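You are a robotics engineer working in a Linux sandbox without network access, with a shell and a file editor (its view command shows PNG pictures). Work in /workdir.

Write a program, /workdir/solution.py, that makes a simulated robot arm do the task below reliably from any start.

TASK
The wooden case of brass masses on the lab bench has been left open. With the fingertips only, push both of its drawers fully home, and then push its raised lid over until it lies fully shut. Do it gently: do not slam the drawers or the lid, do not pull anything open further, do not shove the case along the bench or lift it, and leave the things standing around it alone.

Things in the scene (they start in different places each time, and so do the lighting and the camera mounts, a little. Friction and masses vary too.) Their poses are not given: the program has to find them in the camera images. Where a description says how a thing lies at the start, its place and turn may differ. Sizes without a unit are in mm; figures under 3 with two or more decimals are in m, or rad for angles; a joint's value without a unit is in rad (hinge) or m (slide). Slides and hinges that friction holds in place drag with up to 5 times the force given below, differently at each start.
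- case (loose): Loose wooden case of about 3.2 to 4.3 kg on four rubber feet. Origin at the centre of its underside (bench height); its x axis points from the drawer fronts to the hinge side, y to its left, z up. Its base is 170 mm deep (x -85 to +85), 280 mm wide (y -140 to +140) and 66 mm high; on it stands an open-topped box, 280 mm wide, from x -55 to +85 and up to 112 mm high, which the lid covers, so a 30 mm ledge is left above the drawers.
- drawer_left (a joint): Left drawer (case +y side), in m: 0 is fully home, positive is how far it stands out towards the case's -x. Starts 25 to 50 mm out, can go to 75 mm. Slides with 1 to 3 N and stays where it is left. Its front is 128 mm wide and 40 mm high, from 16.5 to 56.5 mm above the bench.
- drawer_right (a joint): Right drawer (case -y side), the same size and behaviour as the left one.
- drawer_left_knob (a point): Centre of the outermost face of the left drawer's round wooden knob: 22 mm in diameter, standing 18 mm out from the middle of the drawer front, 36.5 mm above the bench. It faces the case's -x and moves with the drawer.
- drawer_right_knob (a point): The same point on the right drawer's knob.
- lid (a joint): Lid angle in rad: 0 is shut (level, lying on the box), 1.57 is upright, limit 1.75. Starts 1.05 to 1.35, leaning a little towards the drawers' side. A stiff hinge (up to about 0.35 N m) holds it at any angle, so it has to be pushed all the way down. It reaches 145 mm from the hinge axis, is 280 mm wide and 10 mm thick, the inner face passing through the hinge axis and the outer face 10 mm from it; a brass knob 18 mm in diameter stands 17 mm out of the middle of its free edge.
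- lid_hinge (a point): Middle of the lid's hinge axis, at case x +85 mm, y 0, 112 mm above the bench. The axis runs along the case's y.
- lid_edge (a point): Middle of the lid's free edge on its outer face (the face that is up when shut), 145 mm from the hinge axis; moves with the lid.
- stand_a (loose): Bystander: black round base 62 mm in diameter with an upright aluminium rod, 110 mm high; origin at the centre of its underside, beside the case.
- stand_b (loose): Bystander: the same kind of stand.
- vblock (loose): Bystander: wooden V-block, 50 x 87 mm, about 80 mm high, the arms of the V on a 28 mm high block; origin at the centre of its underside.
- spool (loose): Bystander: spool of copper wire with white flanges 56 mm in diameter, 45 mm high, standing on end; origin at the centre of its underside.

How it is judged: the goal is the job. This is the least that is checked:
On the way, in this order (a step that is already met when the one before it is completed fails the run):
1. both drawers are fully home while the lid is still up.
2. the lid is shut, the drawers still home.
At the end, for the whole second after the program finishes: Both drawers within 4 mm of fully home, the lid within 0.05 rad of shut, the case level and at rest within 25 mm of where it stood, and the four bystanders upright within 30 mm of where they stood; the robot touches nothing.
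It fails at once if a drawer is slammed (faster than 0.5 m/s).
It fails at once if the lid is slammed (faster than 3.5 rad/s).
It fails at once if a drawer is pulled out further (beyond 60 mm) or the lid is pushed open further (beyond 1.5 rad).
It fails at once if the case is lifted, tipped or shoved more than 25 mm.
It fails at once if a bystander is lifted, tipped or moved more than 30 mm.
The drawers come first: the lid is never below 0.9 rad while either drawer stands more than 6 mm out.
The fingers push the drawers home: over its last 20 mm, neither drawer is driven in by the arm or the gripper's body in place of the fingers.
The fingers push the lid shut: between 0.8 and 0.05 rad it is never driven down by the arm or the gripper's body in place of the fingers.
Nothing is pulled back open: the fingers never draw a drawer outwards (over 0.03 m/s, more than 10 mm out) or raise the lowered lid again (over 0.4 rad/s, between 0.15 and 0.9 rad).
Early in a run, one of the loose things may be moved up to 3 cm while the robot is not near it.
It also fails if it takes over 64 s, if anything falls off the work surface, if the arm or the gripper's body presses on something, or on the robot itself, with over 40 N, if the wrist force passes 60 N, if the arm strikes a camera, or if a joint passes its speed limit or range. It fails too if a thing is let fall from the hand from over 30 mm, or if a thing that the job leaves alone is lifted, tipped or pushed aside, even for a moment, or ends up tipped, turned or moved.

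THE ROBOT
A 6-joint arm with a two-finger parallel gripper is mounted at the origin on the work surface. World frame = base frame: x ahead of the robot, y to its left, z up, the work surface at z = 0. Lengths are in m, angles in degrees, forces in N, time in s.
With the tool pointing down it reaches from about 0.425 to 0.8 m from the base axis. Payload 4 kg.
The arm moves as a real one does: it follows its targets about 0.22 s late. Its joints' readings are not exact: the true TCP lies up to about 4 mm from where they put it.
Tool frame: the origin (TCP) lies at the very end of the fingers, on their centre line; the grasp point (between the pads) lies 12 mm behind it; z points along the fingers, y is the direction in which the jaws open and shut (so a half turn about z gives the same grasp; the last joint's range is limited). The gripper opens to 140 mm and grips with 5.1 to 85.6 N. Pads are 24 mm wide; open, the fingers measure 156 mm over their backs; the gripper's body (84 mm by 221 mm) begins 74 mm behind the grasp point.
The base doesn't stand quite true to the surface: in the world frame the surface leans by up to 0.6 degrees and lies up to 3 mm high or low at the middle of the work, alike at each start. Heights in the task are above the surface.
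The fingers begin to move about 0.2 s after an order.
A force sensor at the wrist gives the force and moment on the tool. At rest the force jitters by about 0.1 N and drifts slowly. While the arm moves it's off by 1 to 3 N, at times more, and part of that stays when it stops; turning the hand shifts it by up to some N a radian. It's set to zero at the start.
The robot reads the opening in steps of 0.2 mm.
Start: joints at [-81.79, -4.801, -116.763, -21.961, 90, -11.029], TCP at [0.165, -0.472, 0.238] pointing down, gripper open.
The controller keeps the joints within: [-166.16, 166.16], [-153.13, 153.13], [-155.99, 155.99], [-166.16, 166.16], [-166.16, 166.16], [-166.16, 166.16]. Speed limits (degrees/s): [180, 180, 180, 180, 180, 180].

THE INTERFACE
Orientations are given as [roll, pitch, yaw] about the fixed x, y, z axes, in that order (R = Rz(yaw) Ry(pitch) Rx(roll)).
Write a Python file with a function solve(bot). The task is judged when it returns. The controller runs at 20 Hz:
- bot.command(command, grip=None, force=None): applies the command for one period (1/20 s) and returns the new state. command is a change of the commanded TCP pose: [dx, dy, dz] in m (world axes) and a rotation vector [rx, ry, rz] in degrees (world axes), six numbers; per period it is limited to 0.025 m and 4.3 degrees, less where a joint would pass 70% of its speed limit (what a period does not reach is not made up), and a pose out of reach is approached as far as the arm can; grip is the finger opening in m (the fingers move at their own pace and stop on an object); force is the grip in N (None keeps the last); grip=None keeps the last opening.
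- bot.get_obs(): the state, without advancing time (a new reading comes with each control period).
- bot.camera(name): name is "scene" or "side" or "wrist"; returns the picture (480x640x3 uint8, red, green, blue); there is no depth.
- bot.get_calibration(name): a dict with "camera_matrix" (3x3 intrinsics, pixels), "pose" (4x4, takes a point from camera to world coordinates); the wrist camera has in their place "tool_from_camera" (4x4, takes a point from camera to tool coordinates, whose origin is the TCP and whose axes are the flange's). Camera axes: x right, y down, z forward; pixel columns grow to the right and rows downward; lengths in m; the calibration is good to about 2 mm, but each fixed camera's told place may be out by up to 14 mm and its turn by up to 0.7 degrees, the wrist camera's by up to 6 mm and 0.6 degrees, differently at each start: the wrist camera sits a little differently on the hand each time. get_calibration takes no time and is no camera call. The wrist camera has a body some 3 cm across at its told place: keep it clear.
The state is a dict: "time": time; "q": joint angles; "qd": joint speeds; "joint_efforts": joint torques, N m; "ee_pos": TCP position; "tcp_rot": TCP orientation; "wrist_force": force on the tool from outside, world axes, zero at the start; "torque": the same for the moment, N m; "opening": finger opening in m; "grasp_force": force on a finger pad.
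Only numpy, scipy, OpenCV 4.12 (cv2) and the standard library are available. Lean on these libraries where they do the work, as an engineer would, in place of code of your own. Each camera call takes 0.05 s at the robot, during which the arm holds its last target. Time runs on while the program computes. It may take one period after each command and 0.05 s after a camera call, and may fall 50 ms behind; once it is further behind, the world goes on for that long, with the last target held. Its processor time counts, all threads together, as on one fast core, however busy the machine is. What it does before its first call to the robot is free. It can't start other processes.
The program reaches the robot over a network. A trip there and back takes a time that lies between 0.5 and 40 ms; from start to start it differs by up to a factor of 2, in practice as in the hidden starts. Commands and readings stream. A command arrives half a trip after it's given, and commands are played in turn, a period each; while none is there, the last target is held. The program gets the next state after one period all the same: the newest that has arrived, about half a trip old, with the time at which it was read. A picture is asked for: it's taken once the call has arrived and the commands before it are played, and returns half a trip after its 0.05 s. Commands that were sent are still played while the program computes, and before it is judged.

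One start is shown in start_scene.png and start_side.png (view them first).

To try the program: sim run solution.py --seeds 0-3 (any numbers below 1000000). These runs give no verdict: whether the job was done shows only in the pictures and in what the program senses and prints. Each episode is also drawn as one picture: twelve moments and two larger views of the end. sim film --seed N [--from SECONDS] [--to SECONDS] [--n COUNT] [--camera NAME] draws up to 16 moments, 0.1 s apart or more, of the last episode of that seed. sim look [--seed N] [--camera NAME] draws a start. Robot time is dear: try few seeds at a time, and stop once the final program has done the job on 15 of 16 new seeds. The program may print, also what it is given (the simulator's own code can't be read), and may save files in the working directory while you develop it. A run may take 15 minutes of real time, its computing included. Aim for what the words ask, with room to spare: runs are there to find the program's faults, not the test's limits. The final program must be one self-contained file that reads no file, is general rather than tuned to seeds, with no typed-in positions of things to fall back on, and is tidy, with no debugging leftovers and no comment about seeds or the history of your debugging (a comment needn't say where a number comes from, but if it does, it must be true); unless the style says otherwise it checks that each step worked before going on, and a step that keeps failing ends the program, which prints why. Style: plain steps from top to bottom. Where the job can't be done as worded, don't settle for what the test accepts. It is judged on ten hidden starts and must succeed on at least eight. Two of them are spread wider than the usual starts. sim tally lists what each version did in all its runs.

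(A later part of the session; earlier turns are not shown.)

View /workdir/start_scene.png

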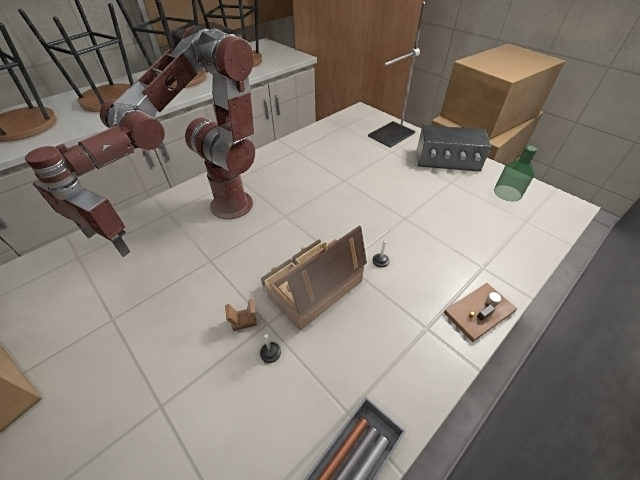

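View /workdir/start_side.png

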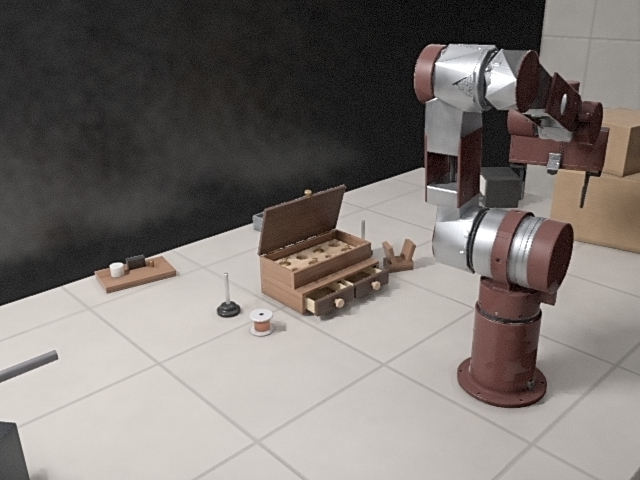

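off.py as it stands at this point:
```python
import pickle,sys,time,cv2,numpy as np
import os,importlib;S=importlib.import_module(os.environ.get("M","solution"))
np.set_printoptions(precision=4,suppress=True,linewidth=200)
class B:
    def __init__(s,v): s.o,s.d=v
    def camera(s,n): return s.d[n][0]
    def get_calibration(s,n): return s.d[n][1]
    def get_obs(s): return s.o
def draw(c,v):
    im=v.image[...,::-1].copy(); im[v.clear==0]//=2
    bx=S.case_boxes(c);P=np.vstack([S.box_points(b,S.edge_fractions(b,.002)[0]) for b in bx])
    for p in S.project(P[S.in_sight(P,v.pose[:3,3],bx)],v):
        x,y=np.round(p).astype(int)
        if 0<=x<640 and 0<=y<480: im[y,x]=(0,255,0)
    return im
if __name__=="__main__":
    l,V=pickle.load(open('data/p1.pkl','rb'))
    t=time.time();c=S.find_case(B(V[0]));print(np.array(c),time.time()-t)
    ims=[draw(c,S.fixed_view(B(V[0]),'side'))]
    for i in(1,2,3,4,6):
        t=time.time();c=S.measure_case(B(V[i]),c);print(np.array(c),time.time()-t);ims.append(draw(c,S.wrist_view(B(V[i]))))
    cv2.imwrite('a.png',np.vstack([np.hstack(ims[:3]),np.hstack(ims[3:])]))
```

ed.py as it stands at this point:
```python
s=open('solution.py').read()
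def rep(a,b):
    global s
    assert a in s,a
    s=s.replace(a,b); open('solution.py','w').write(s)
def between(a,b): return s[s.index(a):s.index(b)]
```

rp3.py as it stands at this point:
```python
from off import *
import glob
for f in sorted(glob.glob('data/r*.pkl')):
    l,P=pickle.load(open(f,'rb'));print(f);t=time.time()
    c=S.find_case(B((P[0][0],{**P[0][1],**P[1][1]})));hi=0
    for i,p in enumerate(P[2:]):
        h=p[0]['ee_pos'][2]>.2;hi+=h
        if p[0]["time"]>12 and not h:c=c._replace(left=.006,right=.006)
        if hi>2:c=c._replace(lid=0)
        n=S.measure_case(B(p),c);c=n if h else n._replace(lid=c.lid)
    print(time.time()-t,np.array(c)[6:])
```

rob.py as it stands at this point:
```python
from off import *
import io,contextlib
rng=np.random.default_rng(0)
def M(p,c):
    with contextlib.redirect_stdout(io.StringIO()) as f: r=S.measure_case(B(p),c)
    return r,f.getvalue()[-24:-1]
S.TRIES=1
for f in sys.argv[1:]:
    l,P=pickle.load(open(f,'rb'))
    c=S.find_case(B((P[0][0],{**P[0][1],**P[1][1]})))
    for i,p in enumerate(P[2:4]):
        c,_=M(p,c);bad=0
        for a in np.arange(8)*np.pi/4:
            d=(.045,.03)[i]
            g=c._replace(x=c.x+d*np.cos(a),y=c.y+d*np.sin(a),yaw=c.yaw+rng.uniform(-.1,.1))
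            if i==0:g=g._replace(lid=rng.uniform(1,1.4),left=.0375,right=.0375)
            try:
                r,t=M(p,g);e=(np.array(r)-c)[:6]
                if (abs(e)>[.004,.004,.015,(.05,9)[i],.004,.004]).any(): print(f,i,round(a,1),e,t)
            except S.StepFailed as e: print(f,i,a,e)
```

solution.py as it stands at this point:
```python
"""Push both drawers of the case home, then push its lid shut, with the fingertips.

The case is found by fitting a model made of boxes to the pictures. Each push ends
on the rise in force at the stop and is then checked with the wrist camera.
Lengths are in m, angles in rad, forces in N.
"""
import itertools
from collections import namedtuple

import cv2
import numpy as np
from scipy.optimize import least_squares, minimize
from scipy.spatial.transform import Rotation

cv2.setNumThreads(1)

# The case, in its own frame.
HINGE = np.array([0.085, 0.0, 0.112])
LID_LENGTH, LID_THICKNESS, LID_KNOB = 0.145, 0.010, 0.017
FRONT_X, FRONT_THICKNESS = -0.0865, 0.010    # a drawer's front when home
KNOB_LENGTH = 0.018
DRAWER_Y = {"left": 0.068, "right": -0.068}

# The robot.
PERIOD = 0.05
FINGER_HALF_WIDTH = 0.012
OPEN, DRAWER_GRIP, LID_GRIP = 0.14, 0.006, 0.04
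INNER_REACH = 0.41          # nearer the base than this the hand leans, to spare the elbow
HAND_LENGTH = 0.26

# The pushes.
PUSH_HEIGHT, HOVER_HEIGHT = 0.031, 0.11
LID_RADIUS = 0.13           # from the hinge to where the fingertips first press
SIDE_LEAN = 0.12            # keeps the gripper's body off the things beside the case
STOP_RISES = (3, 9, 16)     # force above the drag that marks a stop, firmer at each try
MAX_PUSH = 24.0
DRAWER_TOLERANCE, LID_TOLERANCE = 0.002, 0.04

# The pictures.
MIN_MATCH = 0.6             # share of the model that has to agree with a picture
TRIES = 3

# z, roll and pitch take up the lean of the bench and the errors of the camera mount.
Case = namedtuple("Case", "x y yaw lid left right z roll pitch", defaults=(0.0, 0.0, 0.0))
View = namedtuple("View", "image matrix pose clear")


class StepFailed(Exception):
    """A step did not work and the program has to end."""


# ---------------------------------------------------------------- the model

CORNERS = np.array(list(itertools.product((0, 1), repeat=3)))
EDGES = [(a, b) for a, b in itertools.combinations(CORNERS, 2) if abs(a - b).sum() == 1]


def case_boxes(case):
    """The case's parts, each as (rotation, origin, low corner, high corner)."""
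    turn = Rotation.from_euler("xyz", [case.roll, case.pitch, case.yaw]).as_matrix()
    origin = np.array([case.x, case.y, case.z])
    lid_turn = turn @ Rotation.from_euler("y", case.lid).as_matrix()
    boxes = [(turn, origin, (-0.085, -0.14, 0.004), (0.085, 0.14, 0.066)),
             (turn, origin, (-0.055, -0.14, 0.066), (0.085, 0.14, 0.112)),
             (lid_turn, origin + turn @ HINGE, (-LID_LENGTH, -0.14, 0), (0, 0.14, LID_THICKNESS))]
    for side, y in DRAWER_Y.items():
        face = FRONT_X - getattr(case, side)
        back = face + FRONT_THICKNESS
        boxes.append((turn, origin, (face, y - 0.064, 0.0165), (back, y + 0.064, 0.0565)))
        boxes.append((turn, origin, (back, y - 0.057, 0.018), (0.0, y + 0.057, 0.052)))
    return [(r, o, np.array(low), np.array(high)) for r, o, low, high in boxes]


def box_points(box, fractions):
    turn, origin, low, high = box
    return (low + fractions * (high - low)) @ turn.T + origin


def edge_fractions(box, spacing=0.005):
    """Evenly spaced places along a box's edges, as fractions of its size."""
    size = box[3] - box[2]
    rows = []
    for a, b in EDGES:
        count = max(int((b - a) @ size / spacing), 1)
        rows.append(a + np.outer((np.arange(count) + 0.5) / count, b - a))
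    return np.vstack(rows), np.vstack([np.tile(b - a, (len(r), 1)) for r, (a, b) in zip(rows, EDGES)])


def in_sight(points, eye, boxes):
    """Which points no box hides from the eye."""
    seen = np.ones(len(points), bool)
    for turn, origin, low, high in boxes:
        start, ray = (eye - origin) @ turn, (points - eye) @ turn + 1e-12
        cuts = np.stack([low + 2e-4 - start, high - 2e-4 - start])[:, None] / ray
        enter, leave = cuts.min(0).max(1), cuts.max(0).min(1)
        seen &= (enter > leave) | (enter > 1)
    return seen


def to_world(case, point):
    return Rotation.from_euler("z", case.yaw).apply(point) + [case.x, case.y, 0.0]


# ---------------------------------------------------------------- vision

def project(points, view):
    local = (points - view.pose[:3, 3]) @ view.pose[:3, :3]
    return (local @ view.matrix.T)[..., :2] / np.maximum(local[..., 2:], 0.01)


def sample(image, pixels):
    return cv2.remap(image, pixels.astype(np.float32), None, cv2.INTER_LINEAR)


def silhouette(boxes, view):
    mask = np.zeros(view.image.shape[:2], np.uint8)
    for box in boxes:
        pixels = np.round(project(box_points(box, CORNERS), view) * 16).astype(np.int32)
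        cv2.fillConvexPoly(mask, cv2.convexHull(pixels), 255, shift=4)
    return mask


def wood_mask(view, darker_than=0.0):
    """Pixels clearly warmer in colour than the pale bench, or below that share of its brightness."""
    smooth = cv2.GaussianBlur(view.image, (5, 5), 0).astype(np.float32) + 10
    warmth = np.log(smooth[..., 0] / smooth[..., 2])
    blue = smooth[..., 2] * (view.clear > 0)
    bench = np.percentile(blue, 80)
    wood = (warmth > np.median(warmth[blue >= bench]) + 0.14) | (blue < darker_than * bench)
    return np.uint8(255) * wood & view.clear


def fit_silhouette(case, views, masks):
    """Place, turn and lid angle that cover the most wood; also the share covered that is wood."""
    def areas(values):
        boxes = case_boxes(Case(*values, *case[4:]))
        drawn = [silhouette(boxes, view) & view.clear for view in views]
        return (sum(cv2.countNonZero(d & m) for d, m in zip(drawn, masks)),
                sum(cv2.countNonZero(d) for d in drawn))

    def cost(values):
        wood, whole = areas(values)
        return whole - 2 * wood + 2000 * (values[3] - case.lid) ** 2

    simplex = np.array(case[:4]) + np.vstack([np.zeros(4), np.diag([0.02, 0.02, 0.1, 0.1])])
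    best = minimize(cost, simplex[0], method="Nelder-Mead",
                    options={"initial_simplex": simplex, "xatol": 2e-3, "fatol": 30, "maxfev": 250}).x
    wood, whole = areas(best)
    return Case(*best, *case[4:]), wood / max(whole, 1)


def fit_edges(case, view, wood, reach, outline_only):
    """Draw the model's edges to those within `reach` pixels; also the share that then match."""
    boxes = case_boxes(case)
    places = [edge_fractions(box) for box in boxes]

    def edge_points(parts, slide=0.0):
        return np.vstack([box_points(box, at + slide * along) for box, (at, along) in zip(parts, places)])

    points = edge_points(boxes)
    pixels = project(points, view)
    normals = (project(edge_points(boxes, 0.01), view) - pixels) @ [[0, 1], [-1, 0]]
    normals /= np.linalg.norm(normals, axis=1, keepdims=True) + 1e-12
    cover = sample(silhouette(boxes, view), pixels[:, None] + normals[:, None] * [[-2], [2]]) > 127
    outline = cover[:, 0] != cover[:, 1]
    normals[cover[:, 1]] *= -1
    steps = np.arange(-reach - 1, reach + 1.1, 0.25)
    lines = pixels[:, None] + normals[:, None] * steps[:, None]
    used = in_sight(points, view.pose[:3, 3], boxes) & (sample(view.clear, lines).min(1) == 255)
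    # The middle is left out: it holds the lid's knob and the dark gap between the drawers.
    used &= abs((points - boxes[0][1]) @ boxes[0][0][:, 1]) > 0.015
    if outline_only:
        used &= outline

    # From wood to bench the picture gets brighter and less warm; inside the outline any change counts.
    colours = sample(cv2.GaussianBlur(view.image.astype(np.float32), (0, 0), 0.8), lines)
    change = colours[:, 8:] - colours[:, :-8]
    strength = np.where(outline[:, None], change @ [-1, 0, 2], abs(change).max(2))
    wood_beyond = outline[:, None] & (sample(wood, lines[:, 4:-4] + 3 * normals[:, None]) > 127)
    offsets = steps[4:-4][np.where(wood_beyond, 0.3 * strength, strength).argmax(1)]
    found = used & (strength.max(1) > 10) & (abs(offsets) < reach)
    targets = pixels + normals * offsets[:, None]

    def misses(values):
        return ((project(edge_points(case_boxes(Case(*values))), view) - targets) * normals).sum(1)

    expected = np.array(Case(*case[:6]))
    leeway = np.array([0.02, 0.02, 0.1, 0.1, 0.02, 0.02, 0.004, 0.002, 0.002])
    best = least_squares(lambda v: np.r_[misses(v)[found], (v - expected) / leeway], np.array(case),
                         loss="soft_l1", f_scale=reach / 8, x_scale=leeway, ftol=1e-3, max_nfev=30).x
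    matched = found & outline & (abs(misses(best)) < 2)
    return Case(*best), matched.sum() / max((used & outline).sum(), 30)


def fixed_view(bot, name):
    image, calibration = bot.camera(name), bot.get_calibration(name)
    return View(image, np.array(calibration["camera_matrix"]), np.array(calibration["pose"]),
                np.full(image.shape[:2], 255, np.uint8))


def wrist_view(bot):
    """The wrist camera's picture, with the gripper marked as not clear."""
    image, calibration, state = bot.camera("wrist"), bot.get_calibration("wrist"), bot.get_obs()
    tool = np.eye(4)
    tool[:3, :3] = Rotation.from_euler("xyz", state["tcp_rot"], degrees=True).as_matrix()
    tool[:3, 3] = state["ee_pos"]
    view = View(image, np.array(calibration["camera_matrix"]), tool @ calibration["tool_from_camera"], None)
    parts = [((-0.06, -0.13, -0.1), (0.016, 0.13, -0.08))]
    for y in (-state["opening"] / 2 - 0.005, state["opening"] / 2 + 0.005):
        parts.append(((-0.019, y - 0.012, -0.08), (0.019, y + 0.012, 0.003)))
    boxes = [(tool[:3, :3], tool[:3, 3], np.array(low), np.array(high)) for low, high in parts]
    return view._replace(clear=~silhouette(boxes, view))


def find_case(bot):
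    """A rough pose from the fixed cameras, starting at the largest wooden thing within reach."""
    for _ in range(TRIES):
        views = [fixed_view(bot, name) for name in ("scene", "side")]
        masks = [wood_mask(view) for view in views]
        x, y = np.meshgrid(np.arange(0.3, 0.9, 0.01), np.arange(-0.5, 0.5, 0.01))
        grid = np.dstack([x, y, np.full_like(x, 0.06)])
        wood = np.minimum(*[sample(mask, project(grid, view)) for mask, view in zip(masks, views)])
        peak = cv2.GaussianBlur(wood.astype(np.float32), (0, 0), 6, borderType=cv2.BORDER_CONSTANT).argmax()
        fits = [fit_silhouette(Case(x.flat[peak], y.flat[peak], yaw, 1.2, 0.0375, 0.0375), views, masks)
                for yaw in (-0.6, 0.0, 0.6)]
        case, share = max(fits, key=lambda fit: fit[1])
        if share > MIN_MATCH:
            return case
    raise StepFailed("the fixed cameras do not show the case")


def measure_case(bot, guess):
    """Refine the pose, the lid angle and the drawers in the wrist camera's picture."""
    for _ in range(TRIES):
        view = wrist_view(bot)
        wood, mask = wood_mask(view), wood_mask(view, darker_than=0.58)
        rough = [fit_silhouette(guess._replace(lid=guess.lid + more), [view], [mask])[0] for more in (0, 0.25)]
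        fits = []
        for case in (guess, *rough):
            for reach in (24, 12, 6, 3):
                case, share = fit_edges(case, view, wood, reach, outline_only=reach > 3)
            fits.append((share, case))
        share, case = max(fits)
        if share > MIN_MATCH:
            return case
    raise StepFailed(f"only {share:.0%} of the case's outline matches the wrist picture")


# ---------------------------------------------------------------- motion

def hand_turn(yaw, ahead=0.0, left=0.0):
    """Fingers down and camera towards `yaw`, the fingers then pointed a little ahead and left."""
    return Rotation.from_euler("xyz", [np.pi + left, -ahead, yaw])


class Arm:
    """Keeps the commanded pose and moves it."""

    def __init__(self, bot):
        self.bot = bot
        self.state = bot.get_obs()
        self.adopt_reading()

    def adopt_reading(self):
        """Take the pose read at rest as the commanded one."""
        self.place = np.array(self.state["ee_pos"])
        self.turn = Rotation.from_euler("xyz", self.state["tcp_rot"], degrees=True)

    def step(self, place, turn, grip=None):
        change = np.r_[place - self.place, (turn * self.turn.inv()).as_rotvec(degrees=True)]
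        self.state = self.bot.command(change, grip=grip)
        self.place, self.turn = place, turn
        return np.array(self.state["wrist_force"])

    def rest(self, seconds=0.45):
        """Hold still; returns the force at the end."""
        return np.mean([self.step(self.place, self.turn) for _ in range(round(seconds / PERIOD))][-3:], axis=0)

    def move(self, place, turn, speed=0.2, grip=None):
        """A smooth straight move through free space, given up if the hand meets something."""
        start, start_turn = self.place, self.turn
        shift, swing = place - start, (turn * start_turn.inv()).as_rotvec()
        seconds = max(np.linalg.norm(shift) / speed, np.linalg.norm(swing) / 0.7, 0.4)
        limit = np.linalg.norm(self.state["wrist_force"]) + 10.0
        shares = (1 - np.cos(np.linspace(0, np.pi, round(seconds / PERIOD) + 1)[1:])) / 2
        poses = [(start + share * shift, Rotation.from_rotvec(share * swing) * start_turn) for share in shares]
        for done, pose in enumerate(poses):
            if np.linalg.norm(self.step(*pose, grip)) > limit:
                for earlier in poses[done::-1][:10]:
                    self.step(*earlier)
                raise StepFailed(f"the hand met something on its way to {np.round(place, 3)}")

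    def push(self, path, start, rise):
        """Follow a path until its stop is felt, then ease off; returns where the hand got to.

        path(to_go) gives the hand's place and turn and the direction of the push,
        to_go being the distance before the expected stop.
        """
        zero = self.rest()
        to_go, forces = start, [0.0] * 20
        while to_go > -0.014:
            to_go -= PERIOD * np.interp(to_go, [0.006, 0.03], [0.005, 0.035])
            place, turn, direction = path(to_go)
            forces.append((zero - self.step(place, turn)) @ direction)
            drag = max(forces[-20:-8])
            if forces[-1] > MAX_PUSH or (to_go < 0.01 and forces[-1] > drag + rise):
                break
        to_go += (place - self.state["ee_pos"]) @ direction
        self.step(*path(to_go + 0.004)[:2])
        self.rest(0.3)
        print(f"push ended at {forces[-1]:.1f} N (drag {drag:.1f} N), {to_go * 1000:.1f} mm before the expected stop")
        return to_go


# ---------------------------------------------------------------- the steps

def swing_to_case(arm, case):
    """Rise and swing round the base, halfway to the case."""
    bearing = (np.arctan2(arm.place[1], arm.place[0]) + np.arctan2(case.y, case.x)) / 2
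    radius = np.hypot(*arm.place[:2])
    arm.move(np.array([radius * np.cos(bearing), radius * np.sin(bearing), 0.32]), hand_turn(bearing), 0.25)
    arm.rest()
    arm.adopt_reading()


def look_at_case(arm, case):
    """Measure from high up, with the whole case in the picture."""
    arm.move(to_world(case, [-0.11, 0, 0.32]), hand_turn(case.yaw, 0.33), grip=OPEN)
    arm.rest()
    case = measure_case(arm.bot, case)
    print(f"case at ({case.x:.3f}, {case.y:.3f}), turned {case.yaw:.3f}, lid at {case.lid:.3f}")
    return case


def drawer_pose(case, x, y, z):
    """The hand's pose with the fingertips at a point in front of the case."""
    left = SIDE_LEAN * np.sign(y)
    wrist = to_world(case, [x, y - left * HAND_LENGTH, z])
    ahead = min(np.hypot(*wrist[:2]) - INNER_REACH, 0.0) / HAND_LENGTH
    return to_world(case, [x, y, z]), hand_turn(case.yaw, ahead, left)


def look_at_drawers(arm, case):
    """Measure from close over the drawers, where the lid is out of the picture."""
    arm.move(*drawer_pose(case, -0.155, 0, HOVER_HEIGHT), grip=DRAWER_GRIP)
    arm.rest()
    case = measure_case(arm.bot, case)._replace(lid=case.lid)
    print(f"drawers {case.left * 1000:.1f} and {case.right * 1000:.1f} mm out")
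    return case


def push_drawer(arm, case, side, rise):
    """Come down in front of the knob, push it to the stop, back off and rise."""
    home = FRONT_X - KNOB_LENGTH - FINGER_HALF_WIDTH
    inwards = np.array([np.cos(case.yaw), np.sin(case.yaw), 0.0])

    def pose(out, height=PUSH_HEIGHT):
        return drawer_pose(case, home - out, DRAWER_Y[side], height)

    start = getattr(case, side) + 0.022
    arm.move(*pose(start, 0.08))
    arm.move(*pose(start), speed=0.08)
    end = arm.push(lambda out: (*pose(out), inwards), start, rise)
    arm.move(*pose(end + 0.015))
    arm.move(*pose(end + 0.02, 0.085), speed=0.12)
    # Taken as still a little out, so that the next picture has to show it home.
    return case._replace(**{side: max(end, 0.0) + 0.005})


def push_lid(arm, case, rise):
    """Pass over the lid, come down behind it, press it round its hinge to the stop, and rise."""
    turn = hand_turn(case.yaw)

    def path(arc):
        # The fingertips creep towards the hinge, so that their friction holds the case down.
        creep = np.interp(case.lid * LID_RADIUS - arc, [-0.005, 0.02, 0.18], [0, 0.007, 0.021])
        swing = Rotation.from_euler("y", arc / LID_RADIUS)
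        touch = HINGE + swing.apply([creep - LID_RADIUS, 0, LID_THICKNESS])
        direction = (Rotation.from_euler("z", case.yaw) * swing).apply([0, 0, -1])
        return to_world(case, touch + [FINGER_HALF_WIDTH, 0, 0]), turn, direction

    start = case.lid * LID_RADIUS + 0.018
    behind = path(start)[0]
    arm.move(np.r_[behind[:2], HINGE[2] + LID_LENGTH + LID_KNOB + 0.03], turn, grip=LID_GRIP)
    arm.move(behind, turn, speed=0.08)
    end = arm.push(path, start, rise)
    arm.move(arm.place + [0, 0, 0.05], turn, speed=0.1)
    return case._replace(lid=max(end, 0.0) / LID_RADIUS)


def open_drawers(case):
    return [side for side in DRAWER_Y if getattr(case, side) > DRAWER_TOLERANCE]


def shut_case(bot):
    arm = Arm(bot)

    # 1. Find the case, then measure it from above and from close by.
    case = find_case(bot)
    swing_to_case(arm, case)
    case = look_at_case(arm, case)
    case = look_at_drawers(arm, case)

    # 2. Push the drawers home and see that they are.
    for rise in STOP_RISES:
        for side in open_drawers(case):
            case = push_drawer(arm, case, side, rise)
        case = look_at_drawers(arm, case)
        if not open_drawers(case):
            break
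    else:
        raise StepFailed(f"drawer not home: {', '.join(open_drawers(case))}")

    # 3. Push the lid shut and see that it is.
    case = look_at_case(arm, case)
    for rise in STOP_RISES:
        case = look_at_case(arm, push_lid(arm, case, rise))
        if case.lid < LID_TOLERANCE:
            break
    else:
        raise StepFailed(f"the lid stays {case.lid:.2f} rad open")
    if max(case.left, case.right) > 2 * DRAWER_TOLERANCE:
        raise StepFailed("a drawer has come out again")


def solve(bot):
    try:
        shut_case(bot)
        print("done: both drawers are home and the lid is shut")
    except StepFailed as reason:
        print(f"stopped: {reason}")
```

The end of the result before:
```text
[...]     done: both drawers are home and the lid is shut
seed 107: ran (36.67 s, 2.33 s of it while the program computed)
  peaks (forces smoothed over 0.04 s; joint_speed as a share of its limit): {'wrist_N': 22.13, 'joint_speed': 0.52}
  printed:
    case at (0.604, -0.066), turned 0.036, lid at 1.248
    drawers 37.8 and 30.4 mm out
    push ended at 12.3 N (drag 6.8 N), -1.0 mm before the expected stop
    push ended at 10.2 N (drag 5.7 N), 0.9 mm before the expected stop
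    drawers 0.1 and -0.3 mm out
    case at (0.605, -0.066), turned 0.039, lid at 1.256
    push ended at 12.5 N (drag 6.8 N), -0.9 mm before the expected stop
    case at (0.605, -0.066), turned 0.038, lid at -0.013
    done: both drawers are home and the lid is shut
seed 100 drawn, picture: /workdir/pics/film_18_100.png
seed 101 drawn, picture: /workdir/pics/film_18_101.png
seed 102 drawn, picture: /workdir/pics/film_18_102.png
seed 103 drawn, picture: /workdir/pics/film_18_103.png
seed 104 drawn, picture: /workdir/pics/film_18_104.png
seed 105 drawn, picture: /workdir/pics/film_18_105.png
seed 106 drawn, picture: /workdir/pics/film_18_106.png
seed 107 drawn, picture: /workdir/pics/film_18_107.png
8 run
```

```bash
cd /workdir; cat > ends.py <<'E'
import cv2,sys,numpy as np
ims=[cv2.resize(cv2.imread(f)[675:],None,fx=.85,fy=.85) for f in sys.argv[1:]]
cv2.imwrite('b.png',np.vstack([np.hstack(ims[i:i+2]) for i in range(0,len(ims),2)]))
E
python3 ends.py pics/film_18_10*.png; cat solution.py rec.txt | sed 's/^        share, case = max(fits)/        print([(round(float(s),2),np.round(c,3).tolist()) for s,c in fits])\n&/; s/^    turn = hand_turn(case.yaw)$/    raise StepFailed("dev")/' > dev.py; sim run dev.py --seeds 106
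```

View /workdir/b.png

```text
seed 106: ran (23.93 s, 2.18 s of it while the program computed)
  peaks (forces smoothed over 0.04 s; joint_speed as a share of its limit): {'wrist_N': 13.9, 'joint_speed': 0.24}
  printed:
    [(0.49, [0.594, -0.005, -0.082, 1.116, 0.027, 0.018, 0.001, -0.0, 0.0]), (0.73, [0.59, -0.005, -0.082, 1.142, 0.023, 0.015, 0.001, 0.0, 0.0]), (0.72, [0.591, -0.005, -0.082, 1.142, 0.023, 0.015, 0.001, 0.001, 0.0])]
    case at (0.590, -0.005), turned -0.082, lid at 1.142
    [(0.75, [0.602, -0.005, -0.082, 1.142, 0.036, 0.026, 0.003, 0.007, -0.006]), (0.42, [0.583, 0.009, 0.041, 1.081, 0.013, 0.022, 0.008, 0.0, -0.0]), (0.42, [0.583, 0.009, 0.041, 1.331, 0.013, 0.022, 0.008, 0.0, -0.0])]
    drawers 35.9 and 26.0 mm out
    push ended at 8.3 N (drag 3.2 N), -0.0 mm before the expected stop
    push ended at 8.3 N (drag 3.4 N), 0.6 mm before the expected stop
    [(0.85, [0.602, -0.006, -0.081, 1.142, 0.001, 0.0, 0.002, 0.008, -0.002]), (0.5, [0.588, 0.002, 0.015, 1.142, -0.0, -0.005, 0.002, 0.0, -0.003]), (0.5, [0.588, 0.002, 0.015, 1.392, -0.0, -0.005, 0.002, 0.0, -0.003])]
    drawers 0.7 and 0.3 mm out
    [(0.72, [0.598, -0.012, -0.08, 1.147, -0.006, -0.007, -0.019, 0.008, -0.001]), (0.8, [0.6, -0.011, -0.079, 1.165, -0.009, -0.009, -0.017, 0.009, -0.022]), (0.79, [0.6, -0.011, -0.079, 1.166, -0.008, -0.009, -0.017, 0.009, -0.022])]
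    case at (0.600, -0.011), turned -0.079, lid at 1.165
    stopped: dev
    data/r42517.pkl
seed 106 drawn, picture: /workdir/pics/film_19_106.png
1 run
```

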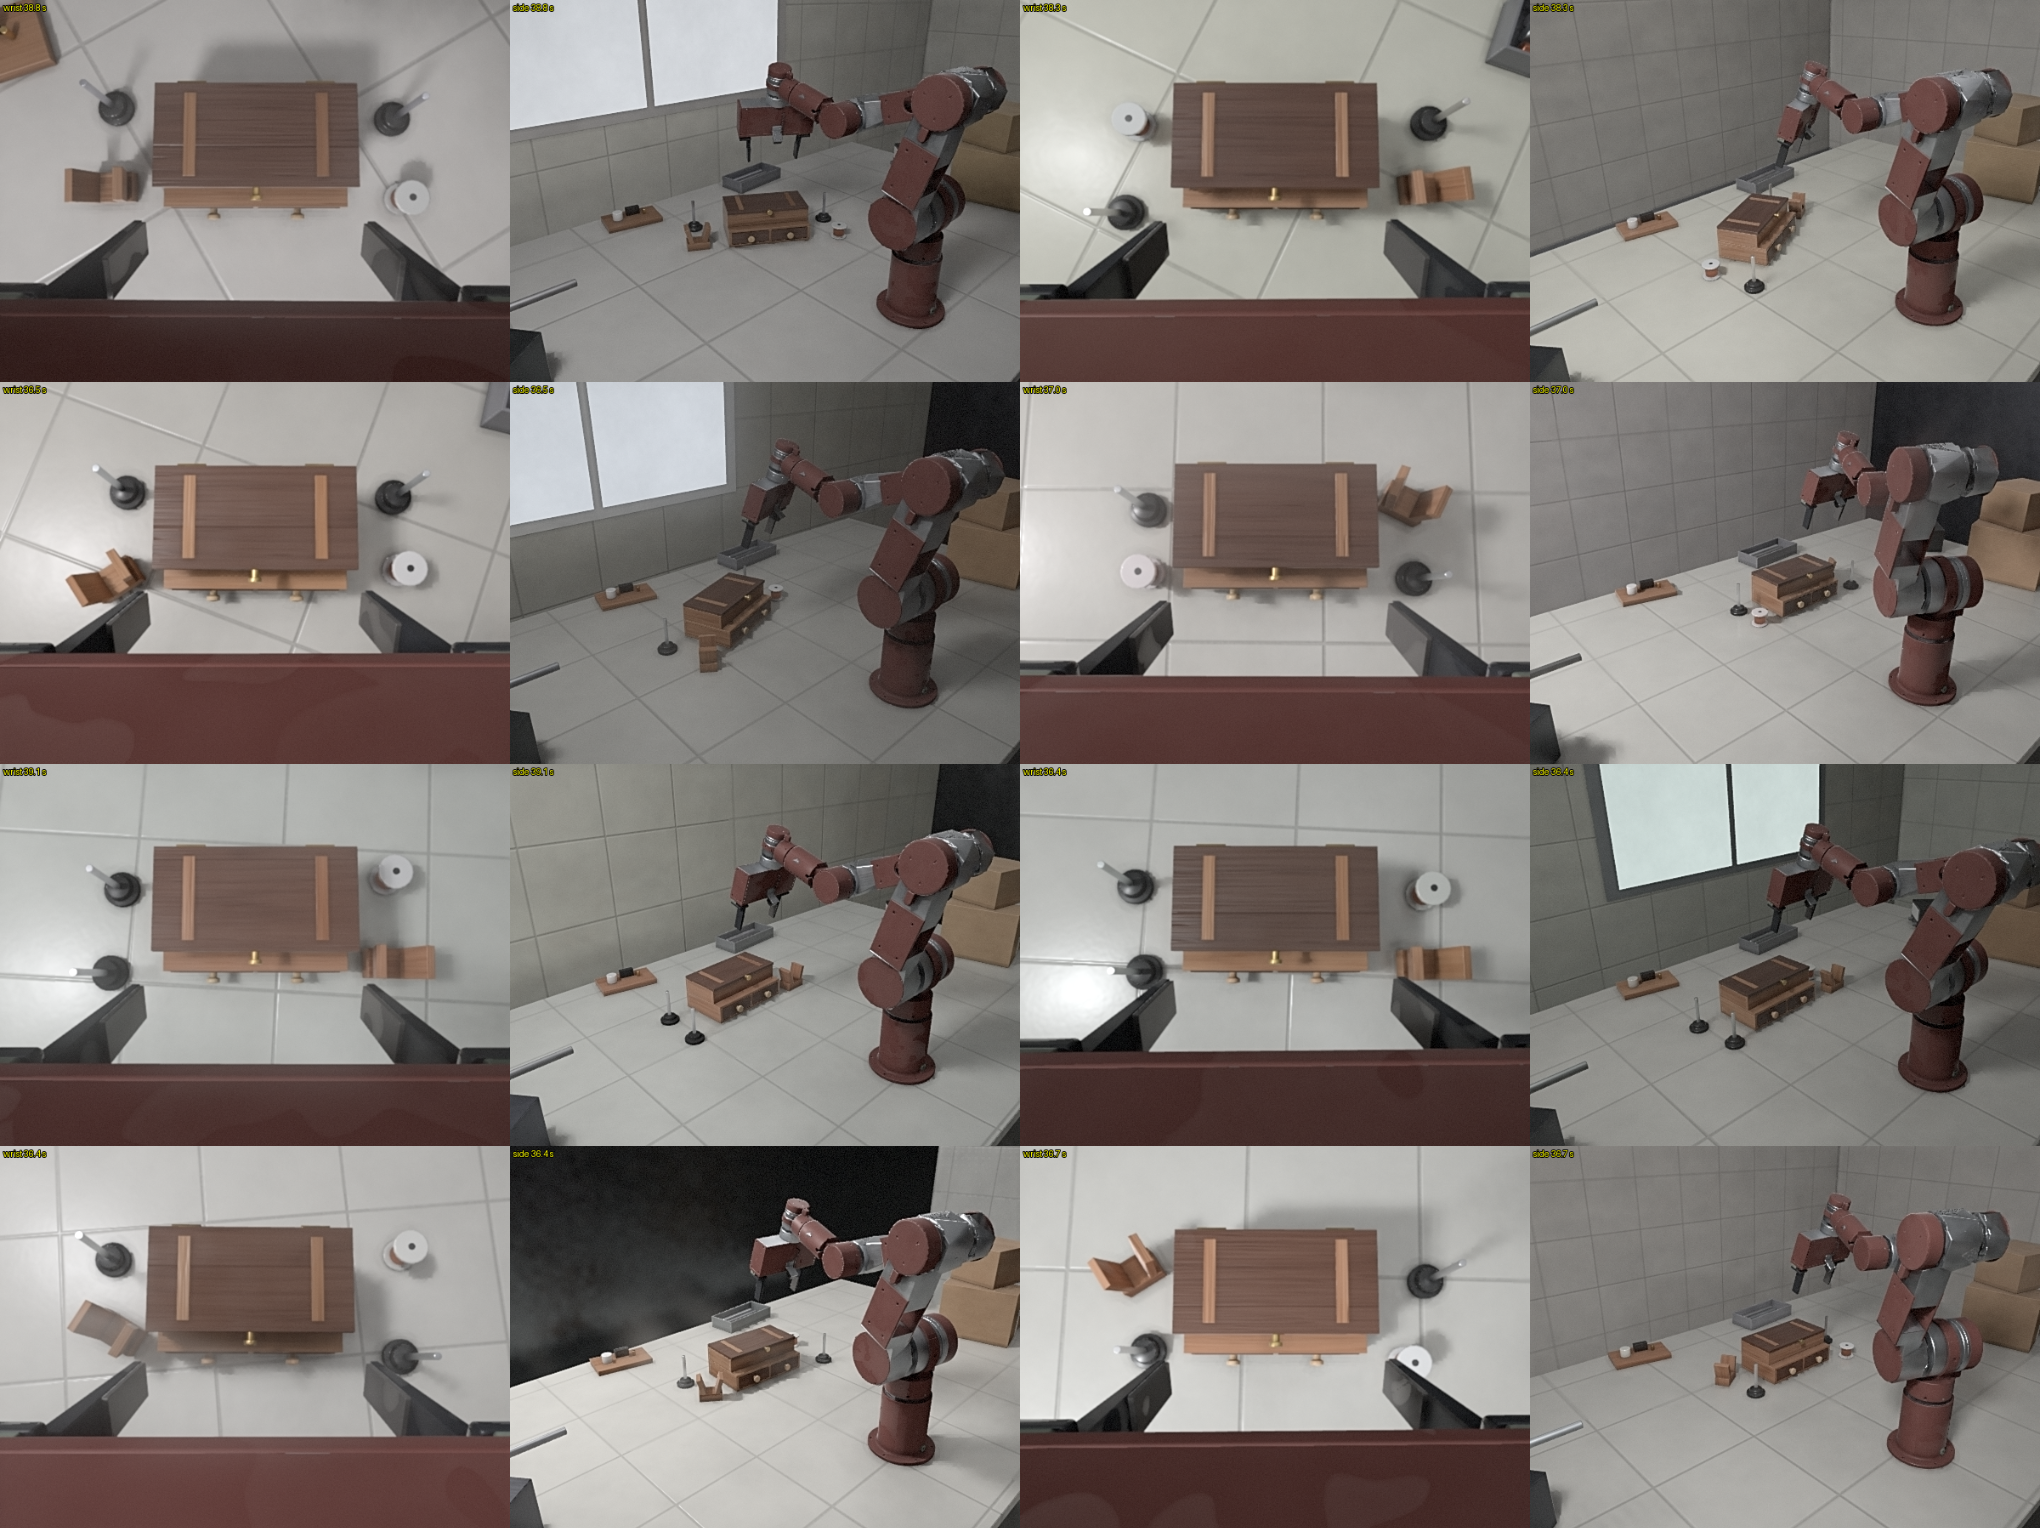

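```bash
cd /workdir; cat > rp4.py <<'E'
from off import *
l,P=pickle.load(open('data/r42517.pkl','rb'));ims=[]
c=S.find_case(B((P[0][0],{**P[0][1],**P[1][1]})));print(np.array(c))
for i,p in enumerate(P[2:]):
    if i==2:c=c._replace(left=.005,right=.005)
    n=S.measure_case(B(p),c);c=n if i in(0,3) else n._replace(lid=c.lid);v=S.wrist_view(B(p));print(np.array(c))
    ims.append(np.hstack([v.image[:350,:,::-1],draw(c,v)[:350],cv2.cvtColor(S.wood_mask(v)//2+S.wood_mask(v,.58)//2,8)[:350]]))
cv2.imwrite('a.png',np.vstack(ims))
E
python3 rp4.py
```

View /workdir/a.png

```text
[ 0.5984 -0.0101 -0.0124  1.1501  0.0375  0.0375  0.      0.      0.    ]
[ 0.5904 -0.0047 -0.082   1.1421  0.0231  0.0147  0.001   0.0003  0.0003]
[ 0.6019 -0.005  -0.0817  1.1421  0.0359  0.026   0.0034  0.0067 -0.0061]
[ 0.6017 -0.0056 -0.0809  1.1421  0.0007  0.0003  0.002   0.0089 -0.0025]
[ 0.5999 -0.0111 -0.0786  1.1657 -0.0086 -0.0088 -0.0176  0.0095 -0.0219]
```

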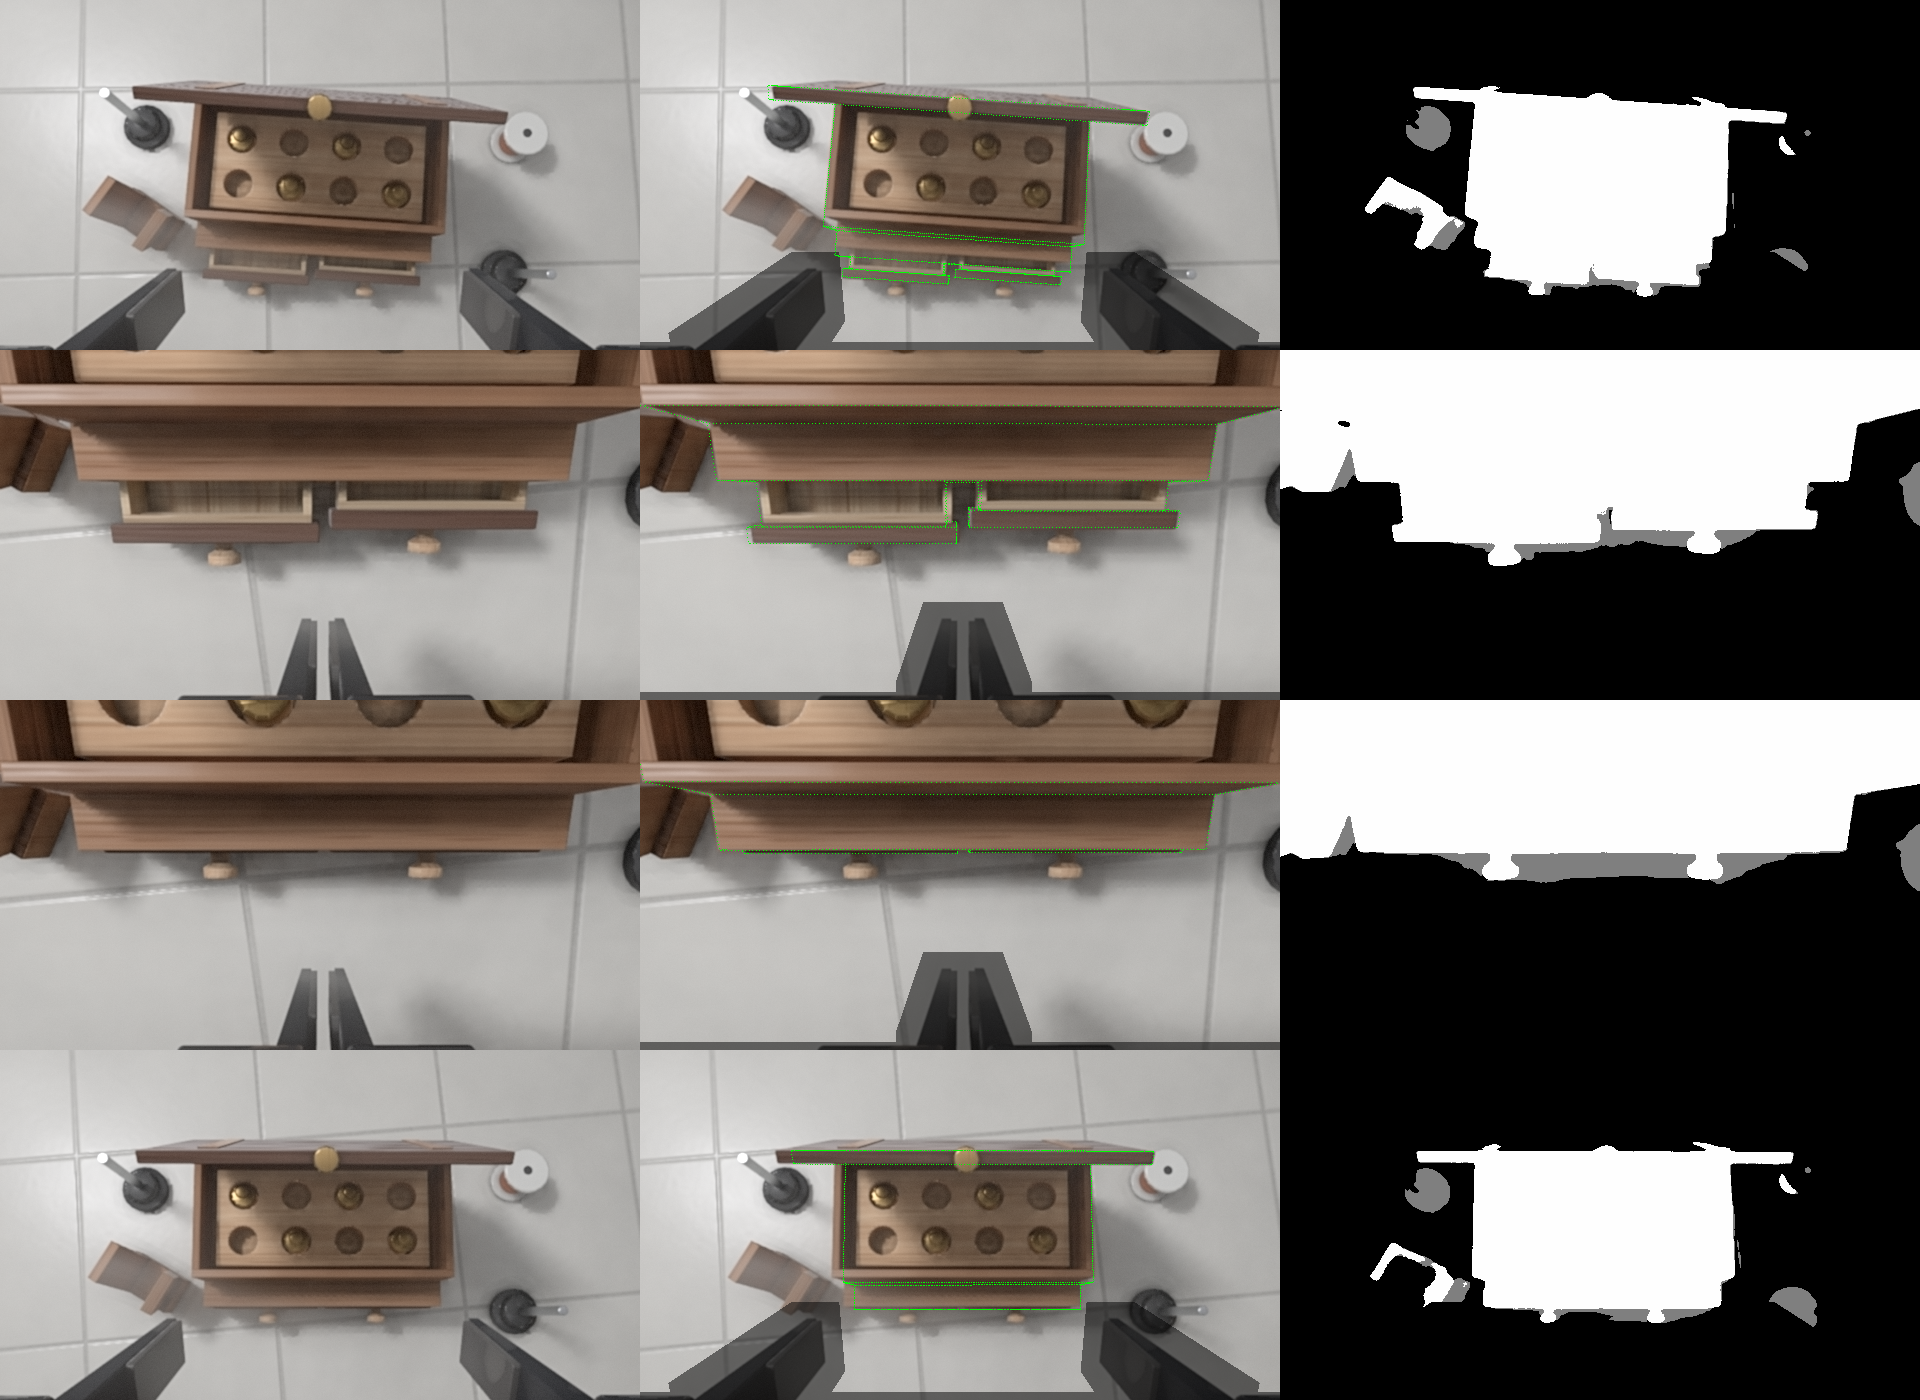

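```bash
cd /workdir; python3 - <<'E'
from ed import *
rep("    if outline_only:\n","""    # So is the lid's outer face when seen at a grazing angle, where it mirrors the bench.
    outwards, hinge = boxes[2][0][:, 2], boxes[2][1]
    to_eye = view.pose[:3, 3] - hinge
    if 0 < outwards @ to_eye / np.linalg.norm(to_eye) < 0.4:
        used &= (points - hinge) @ outwards < 0.9 * LID_THICKNESS
    if outline_only:
""")
rep("    offsets = steps[4:-4][np.where(wood_beyond, 0.3 * strength, strength).argmax(1)]\n","    pick = np.where(wood_beyond, 0.3 * strength, strength).argmax(1)\n    offsets = steps[4:-4][pick]\n")
rep("    matched = found & outline & (","    matched = found & outline & ~wood_beyond[np.arange(len(pick)), pick] & (")
rep("""    best = least_squares(""","""    limits = np.array([np.inf] * 6 + [0.012, 0.025, 0.025])
    best = least_squares(""")
rep("""loss="soft_l1", f_scale=reach / 8, x_scale=leeway, ftol=1e-3, max_nfev=30).x""","""bounds=(-limits, limits), loss="soft_l1", f_scale=reach / 8,
                         x_scale=leeway, ftol=1e-3, max_nfev=30).x""")
rep("""        rough = [fit_silhouette(guess._replace(lid=guess.lid + more), [view], [mask])[0] for more in (0, 0.25)]
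""","""        starts = [(guess, wood), (guess, wood_or_dark), (guess._replace(lid=guess.lid + 0.25), wood_or_dark)]
        rough = [fit_silhouette(start, [view], [mask])[0] for start, mask in starts]
""")
rep("wood, mask = wood_mask","wood, wood_or_dark = wood_mask")
rep('as fractions of its size."""','as fractions of its size, and the edges\' directions."""')
E
sed 's/^        share, case = max(fits)/&;print(np.round(case,4),[round(float(s),2) for s,c in fits])/' solution.py > sol0.py; M=sol0 python3 rp3.py & python3 rob.py data/r*.pkl > rob.out; wait; cat rob.out
```

```text
data/r29184.pkl
[0.6161 0.0239 0.1529 1.3121 0.0311 0.0317 0.0022 0.004  0.0018] [0.93, 0.93, 0.93, 0.93]
[ 0.6173  0.0245  0.1506  1.3717  0.0329  0.0329  0.0027  0.0004 -0.0043] [0.92, 0.92, 0.92, 0.92]
[ 0.6169  0.0251  0.15    1.3591  0.0071  0.0049  0.0025  0.0004 -0.0009] [0.9, 0.91, 0.91, 0.91]
[ 0.6173  0.0244  0.1502  1.3843  0.0007  0.005   0.0027 -0.0001 -0.0027] [0.91, 0.92, 0.91, 0.91]
[ 0.6172  0.0251  0.1502  1.3121  0.0004  0.0004  0.0029  0.0005 -0.004 ] [0.93, 0.93, 0.93, 0.93]
[ 0.6164  0.0241  0.1514  1.3194  0.0006  0.0001  0.0014  0.0048 -0.0003] [0.95, 0.96, 0.96, 0.87]
[0.6163 0.0239 0.1516 0.0871 0.0008 0.0007 0.0002 0.0004 0.0005] [0.96, 0.96, 0.96, 0.96]
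[ 0.6164  0.0238  0.1519 -0.0194  0.0011  0.0008  0.0017  0.0008 -0.0049] [0.96, 0.96, 0.96, 0.96]
4.148104906082153 [ 0.0017  0.0008 -0.0049]
data/r29722.pkl
[ 0.596   0.0122  0.1983  1.3328  0.0369  0.0489 -0.0012  0.002   0.0001] [0.97, 0.97, 0.97, 0.97]
[0.5957 0.0133 0.1976 1.3829 0.0372 0.0493 0.     0.0014 0.0005] [0.96, 0.96, 0.96, 0.96]
[ 0.5955  0.0135  0.1962  1.6021  0.0003 -0.      0.0005 -0.0001  0.0012] [0.96, 0.96, 0.96, 0.96]
[ 0.5965  0.0122  0.1982  1.3316  0.0005  0.0004 -0.0004  0.0024  0.0002] [0.97, 0.97, 0.97, 0.61]
[ 0.5957  0.0119  0.1993  0.0144  0.0001  0.0001 -0.0029  0.0004  0.0057] [0.96, 0.87, 0.96, 0.96]
2.7171671390533447 [-0.0029  0.0004  0.0057]
data/r42517.pkl
[ 0.6013 -0.005  -0.0783  1.0761  0.0337  0.0258  0.0017  0.0096 -0.0004] [0.83, 0.84, 0.83, 0.82]
[ 0.6018 -0.0052 -0.0816  1.0761  0.036   0.0261  0.0029  0.0056 -0.0048] [0.72, 0.69, 0.3, 0.3]
[ 0.6024 -0.0047 -0.0849  1.1005  0.0013  0.0003  0.0037  0.0008 -0.0074] [0.74, 0.75, 0.47, 0.47]
[ 0.6022 -0.0053 -0.0789  1.0823  0.0013  0.0006  0.002   0.0088 -0.0071] [0.94, 0.92, 0.92, 0.93]
2.2007081508636475 [ 0.002   0.0088 -0.0071]
data/r42595.pkl
[ 0.5835 -0.0213  0.016   1.1447  0.0454  0.0431 -0.0024 -0.0004 -0.0009] [0.9, 0.9, 0.9, 0.9]
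[ 0.5828 -0.0198  0.0167  1.4423  0.0474  0.0442 -0.0009  0.0001 -0.0047] [0.92, 0.93, 0.94, 0.94]
[ 0.5825 -0.0194  0.0165  1.1447  0.0004  0.     -0.0009  0.     -0.0027] [0.93, 0.93, 0.93, 0.93]
[ 0.5848 -0.0212  0.0167  1.148   0.0011  0.0014 -0.0009 -0.001  -0.0126] [0.95, 0.95, 0.95, 0.95]
[ 0.5834 -0.0211  0.0169 -0.004   0.0003  0.0003 -0.0039 -0.0001  0.0012] [0.96, 0.9, 0.96, 0.96]
2.561786413192749 [-0.0039 -0.0001  0.0012]
data/r44380.pkl
[ 0.5947 -0.0083 -0.3479  1.2532  0.0458  0.0251 -0.0014  0.0008  0.0013] [0.86, 0.86, 0.86, 0.86]
[ 0.5945 -0.008  -0.3486  1.3005  0.0474  0.0269 -0.0022  0.0005 -0.0056] [0.84, 0.84, 0.84, 0.84]
[ 0.5947 -0.0077 -0.3491  1.2532  0.0007  0.0003 -0.0019 -0.0002 -0.0051] [0.96, 0.95, 0.96, 0.96]
[ 0.5954 -0.009  -0.3483  1.2588  0.0011  0.0013 -0.0011  0.0014 -0.0056] [0.9, 0.9, 0.92, 0.94]
[ 0.5947 -0.0087 -0.3478  0.0044  0.0011  0.0009 -0.0033  0.0006  0.0033] [0.91, 0.91, 0.91, 0.91]
2.6704540252685547 [-0.0033  0.0006  0.0033]
data/r48142.pkl
[ 0.6137 -0.0783 -0.1817  1.2606  0.0284  0.0373  0.0041  0.0016  0.0123] [0.91, 0.91, 0.91, 0.6]
[ 0.6164 -0.0776 -0.1818  1.2606  0.0293  0.0375  0.0035  0.0076  0.0015] [0.94, 0.94, 0.94, 0.94]
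[ 0.6167 -0.0771 -0.1833  1.3094  0.0006  0.0002  0.0037  0.0001  0.0003] [0.96, 0.96, 0.96, 0.96]
[ 0.6152 -0.0786 -0.1816  1.2746  0.0002  0.0002  0.0037  0.0011 -0.0005] [0.91, 0.91, 0.91, 0.92]
[ 0.6143 -0.0783 -0.1809  0.0064  0.0002 -0.0001  0.0014  0.0016  0.0125] [0.93, 0.93, 0.93, 0.93]
2.6381146907806396 [0.0014 0.0016 0.0125]
data/r53539.pkl
[ 0.6234  0.0346  0.0813  1.1954  0.0404  0.0278 -0.0038  0.0001  0.0001] [0.91, 0.9, 0.91, 0.9]
[ 0.6222  0.0357  0.081   1.4793  0.041   0.0271 -0.0045 -0.     -0.0027] [0.78, 0.77, 0.79, 0.79]
[ 0.6221  0.0359  0.0815  1.1954  0.0414  0.0276 -0.0045  0.0003 -0.0009] [0.91, 0.9, 0.91, 0.91]
[ 0.622   0.0362  0.0814  1.4564  0.0003  0.0004 -0.0043  0.0007 -0.0013] [0.9, 0.9, 0.9, 0.9]
[ 0.6237  0.0343  0.0795  1.1962  0.0008  0.0005 -0.0034  0.0003 -0.0022] [0.96, 0.96, 0.96, 0.96]
[ 0.623   0.0343  0.0813  0.0001  0.0009  0.0001 -0.0058  0.      0.0045] [0.94, 0.93, 0.94, 0.94]
3.1352474689483643 [-0.0058  0.      0.0045]
data/r55759.pkl
[ 0.596   0.0348 -0.5394  1.064   0.039   0.0268  0.0006 -0.0023  0.0019] [0.62, 0.85, 0.85, 0.85]
[ 0.5978  0.0365 -0.542   1.0589  0.0403  0.0255 -0.0004  0.0066  0.0118] [0.92, 0.92, 0.92, 0.92]
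[ 0.5984  0.0367 -0.5409  1.4072  0.0005  0.0003  0.0006  0.0073  0.0065] [0.91, 0.91, 0.91, 0.91]
[ 0.5965  0.0346 -0.5402  1.0596  0.0011  0.0008  0.001  -0.0005  0.0004] [0.88, 0.89, 0.88, 0.89]
[ 0.5968  0.0345 -0.5415  0.0079  0.0018  0.0017 -0.0023  0.0001  0.0007] [0.97, 0.97, 0.97, 0.97]
2.6896536350250244 [-0.0023  0.0001  0.0007]
data/r53539.pkl 0 0.0 [-0.0001 -0.     -0.0001  1.3968 -0.0001 -0.0002] 
data/r53539.pkl 0 0.8 [-0.0001 -0.      0.      1.4045 -0.0001 -0.0001]
```

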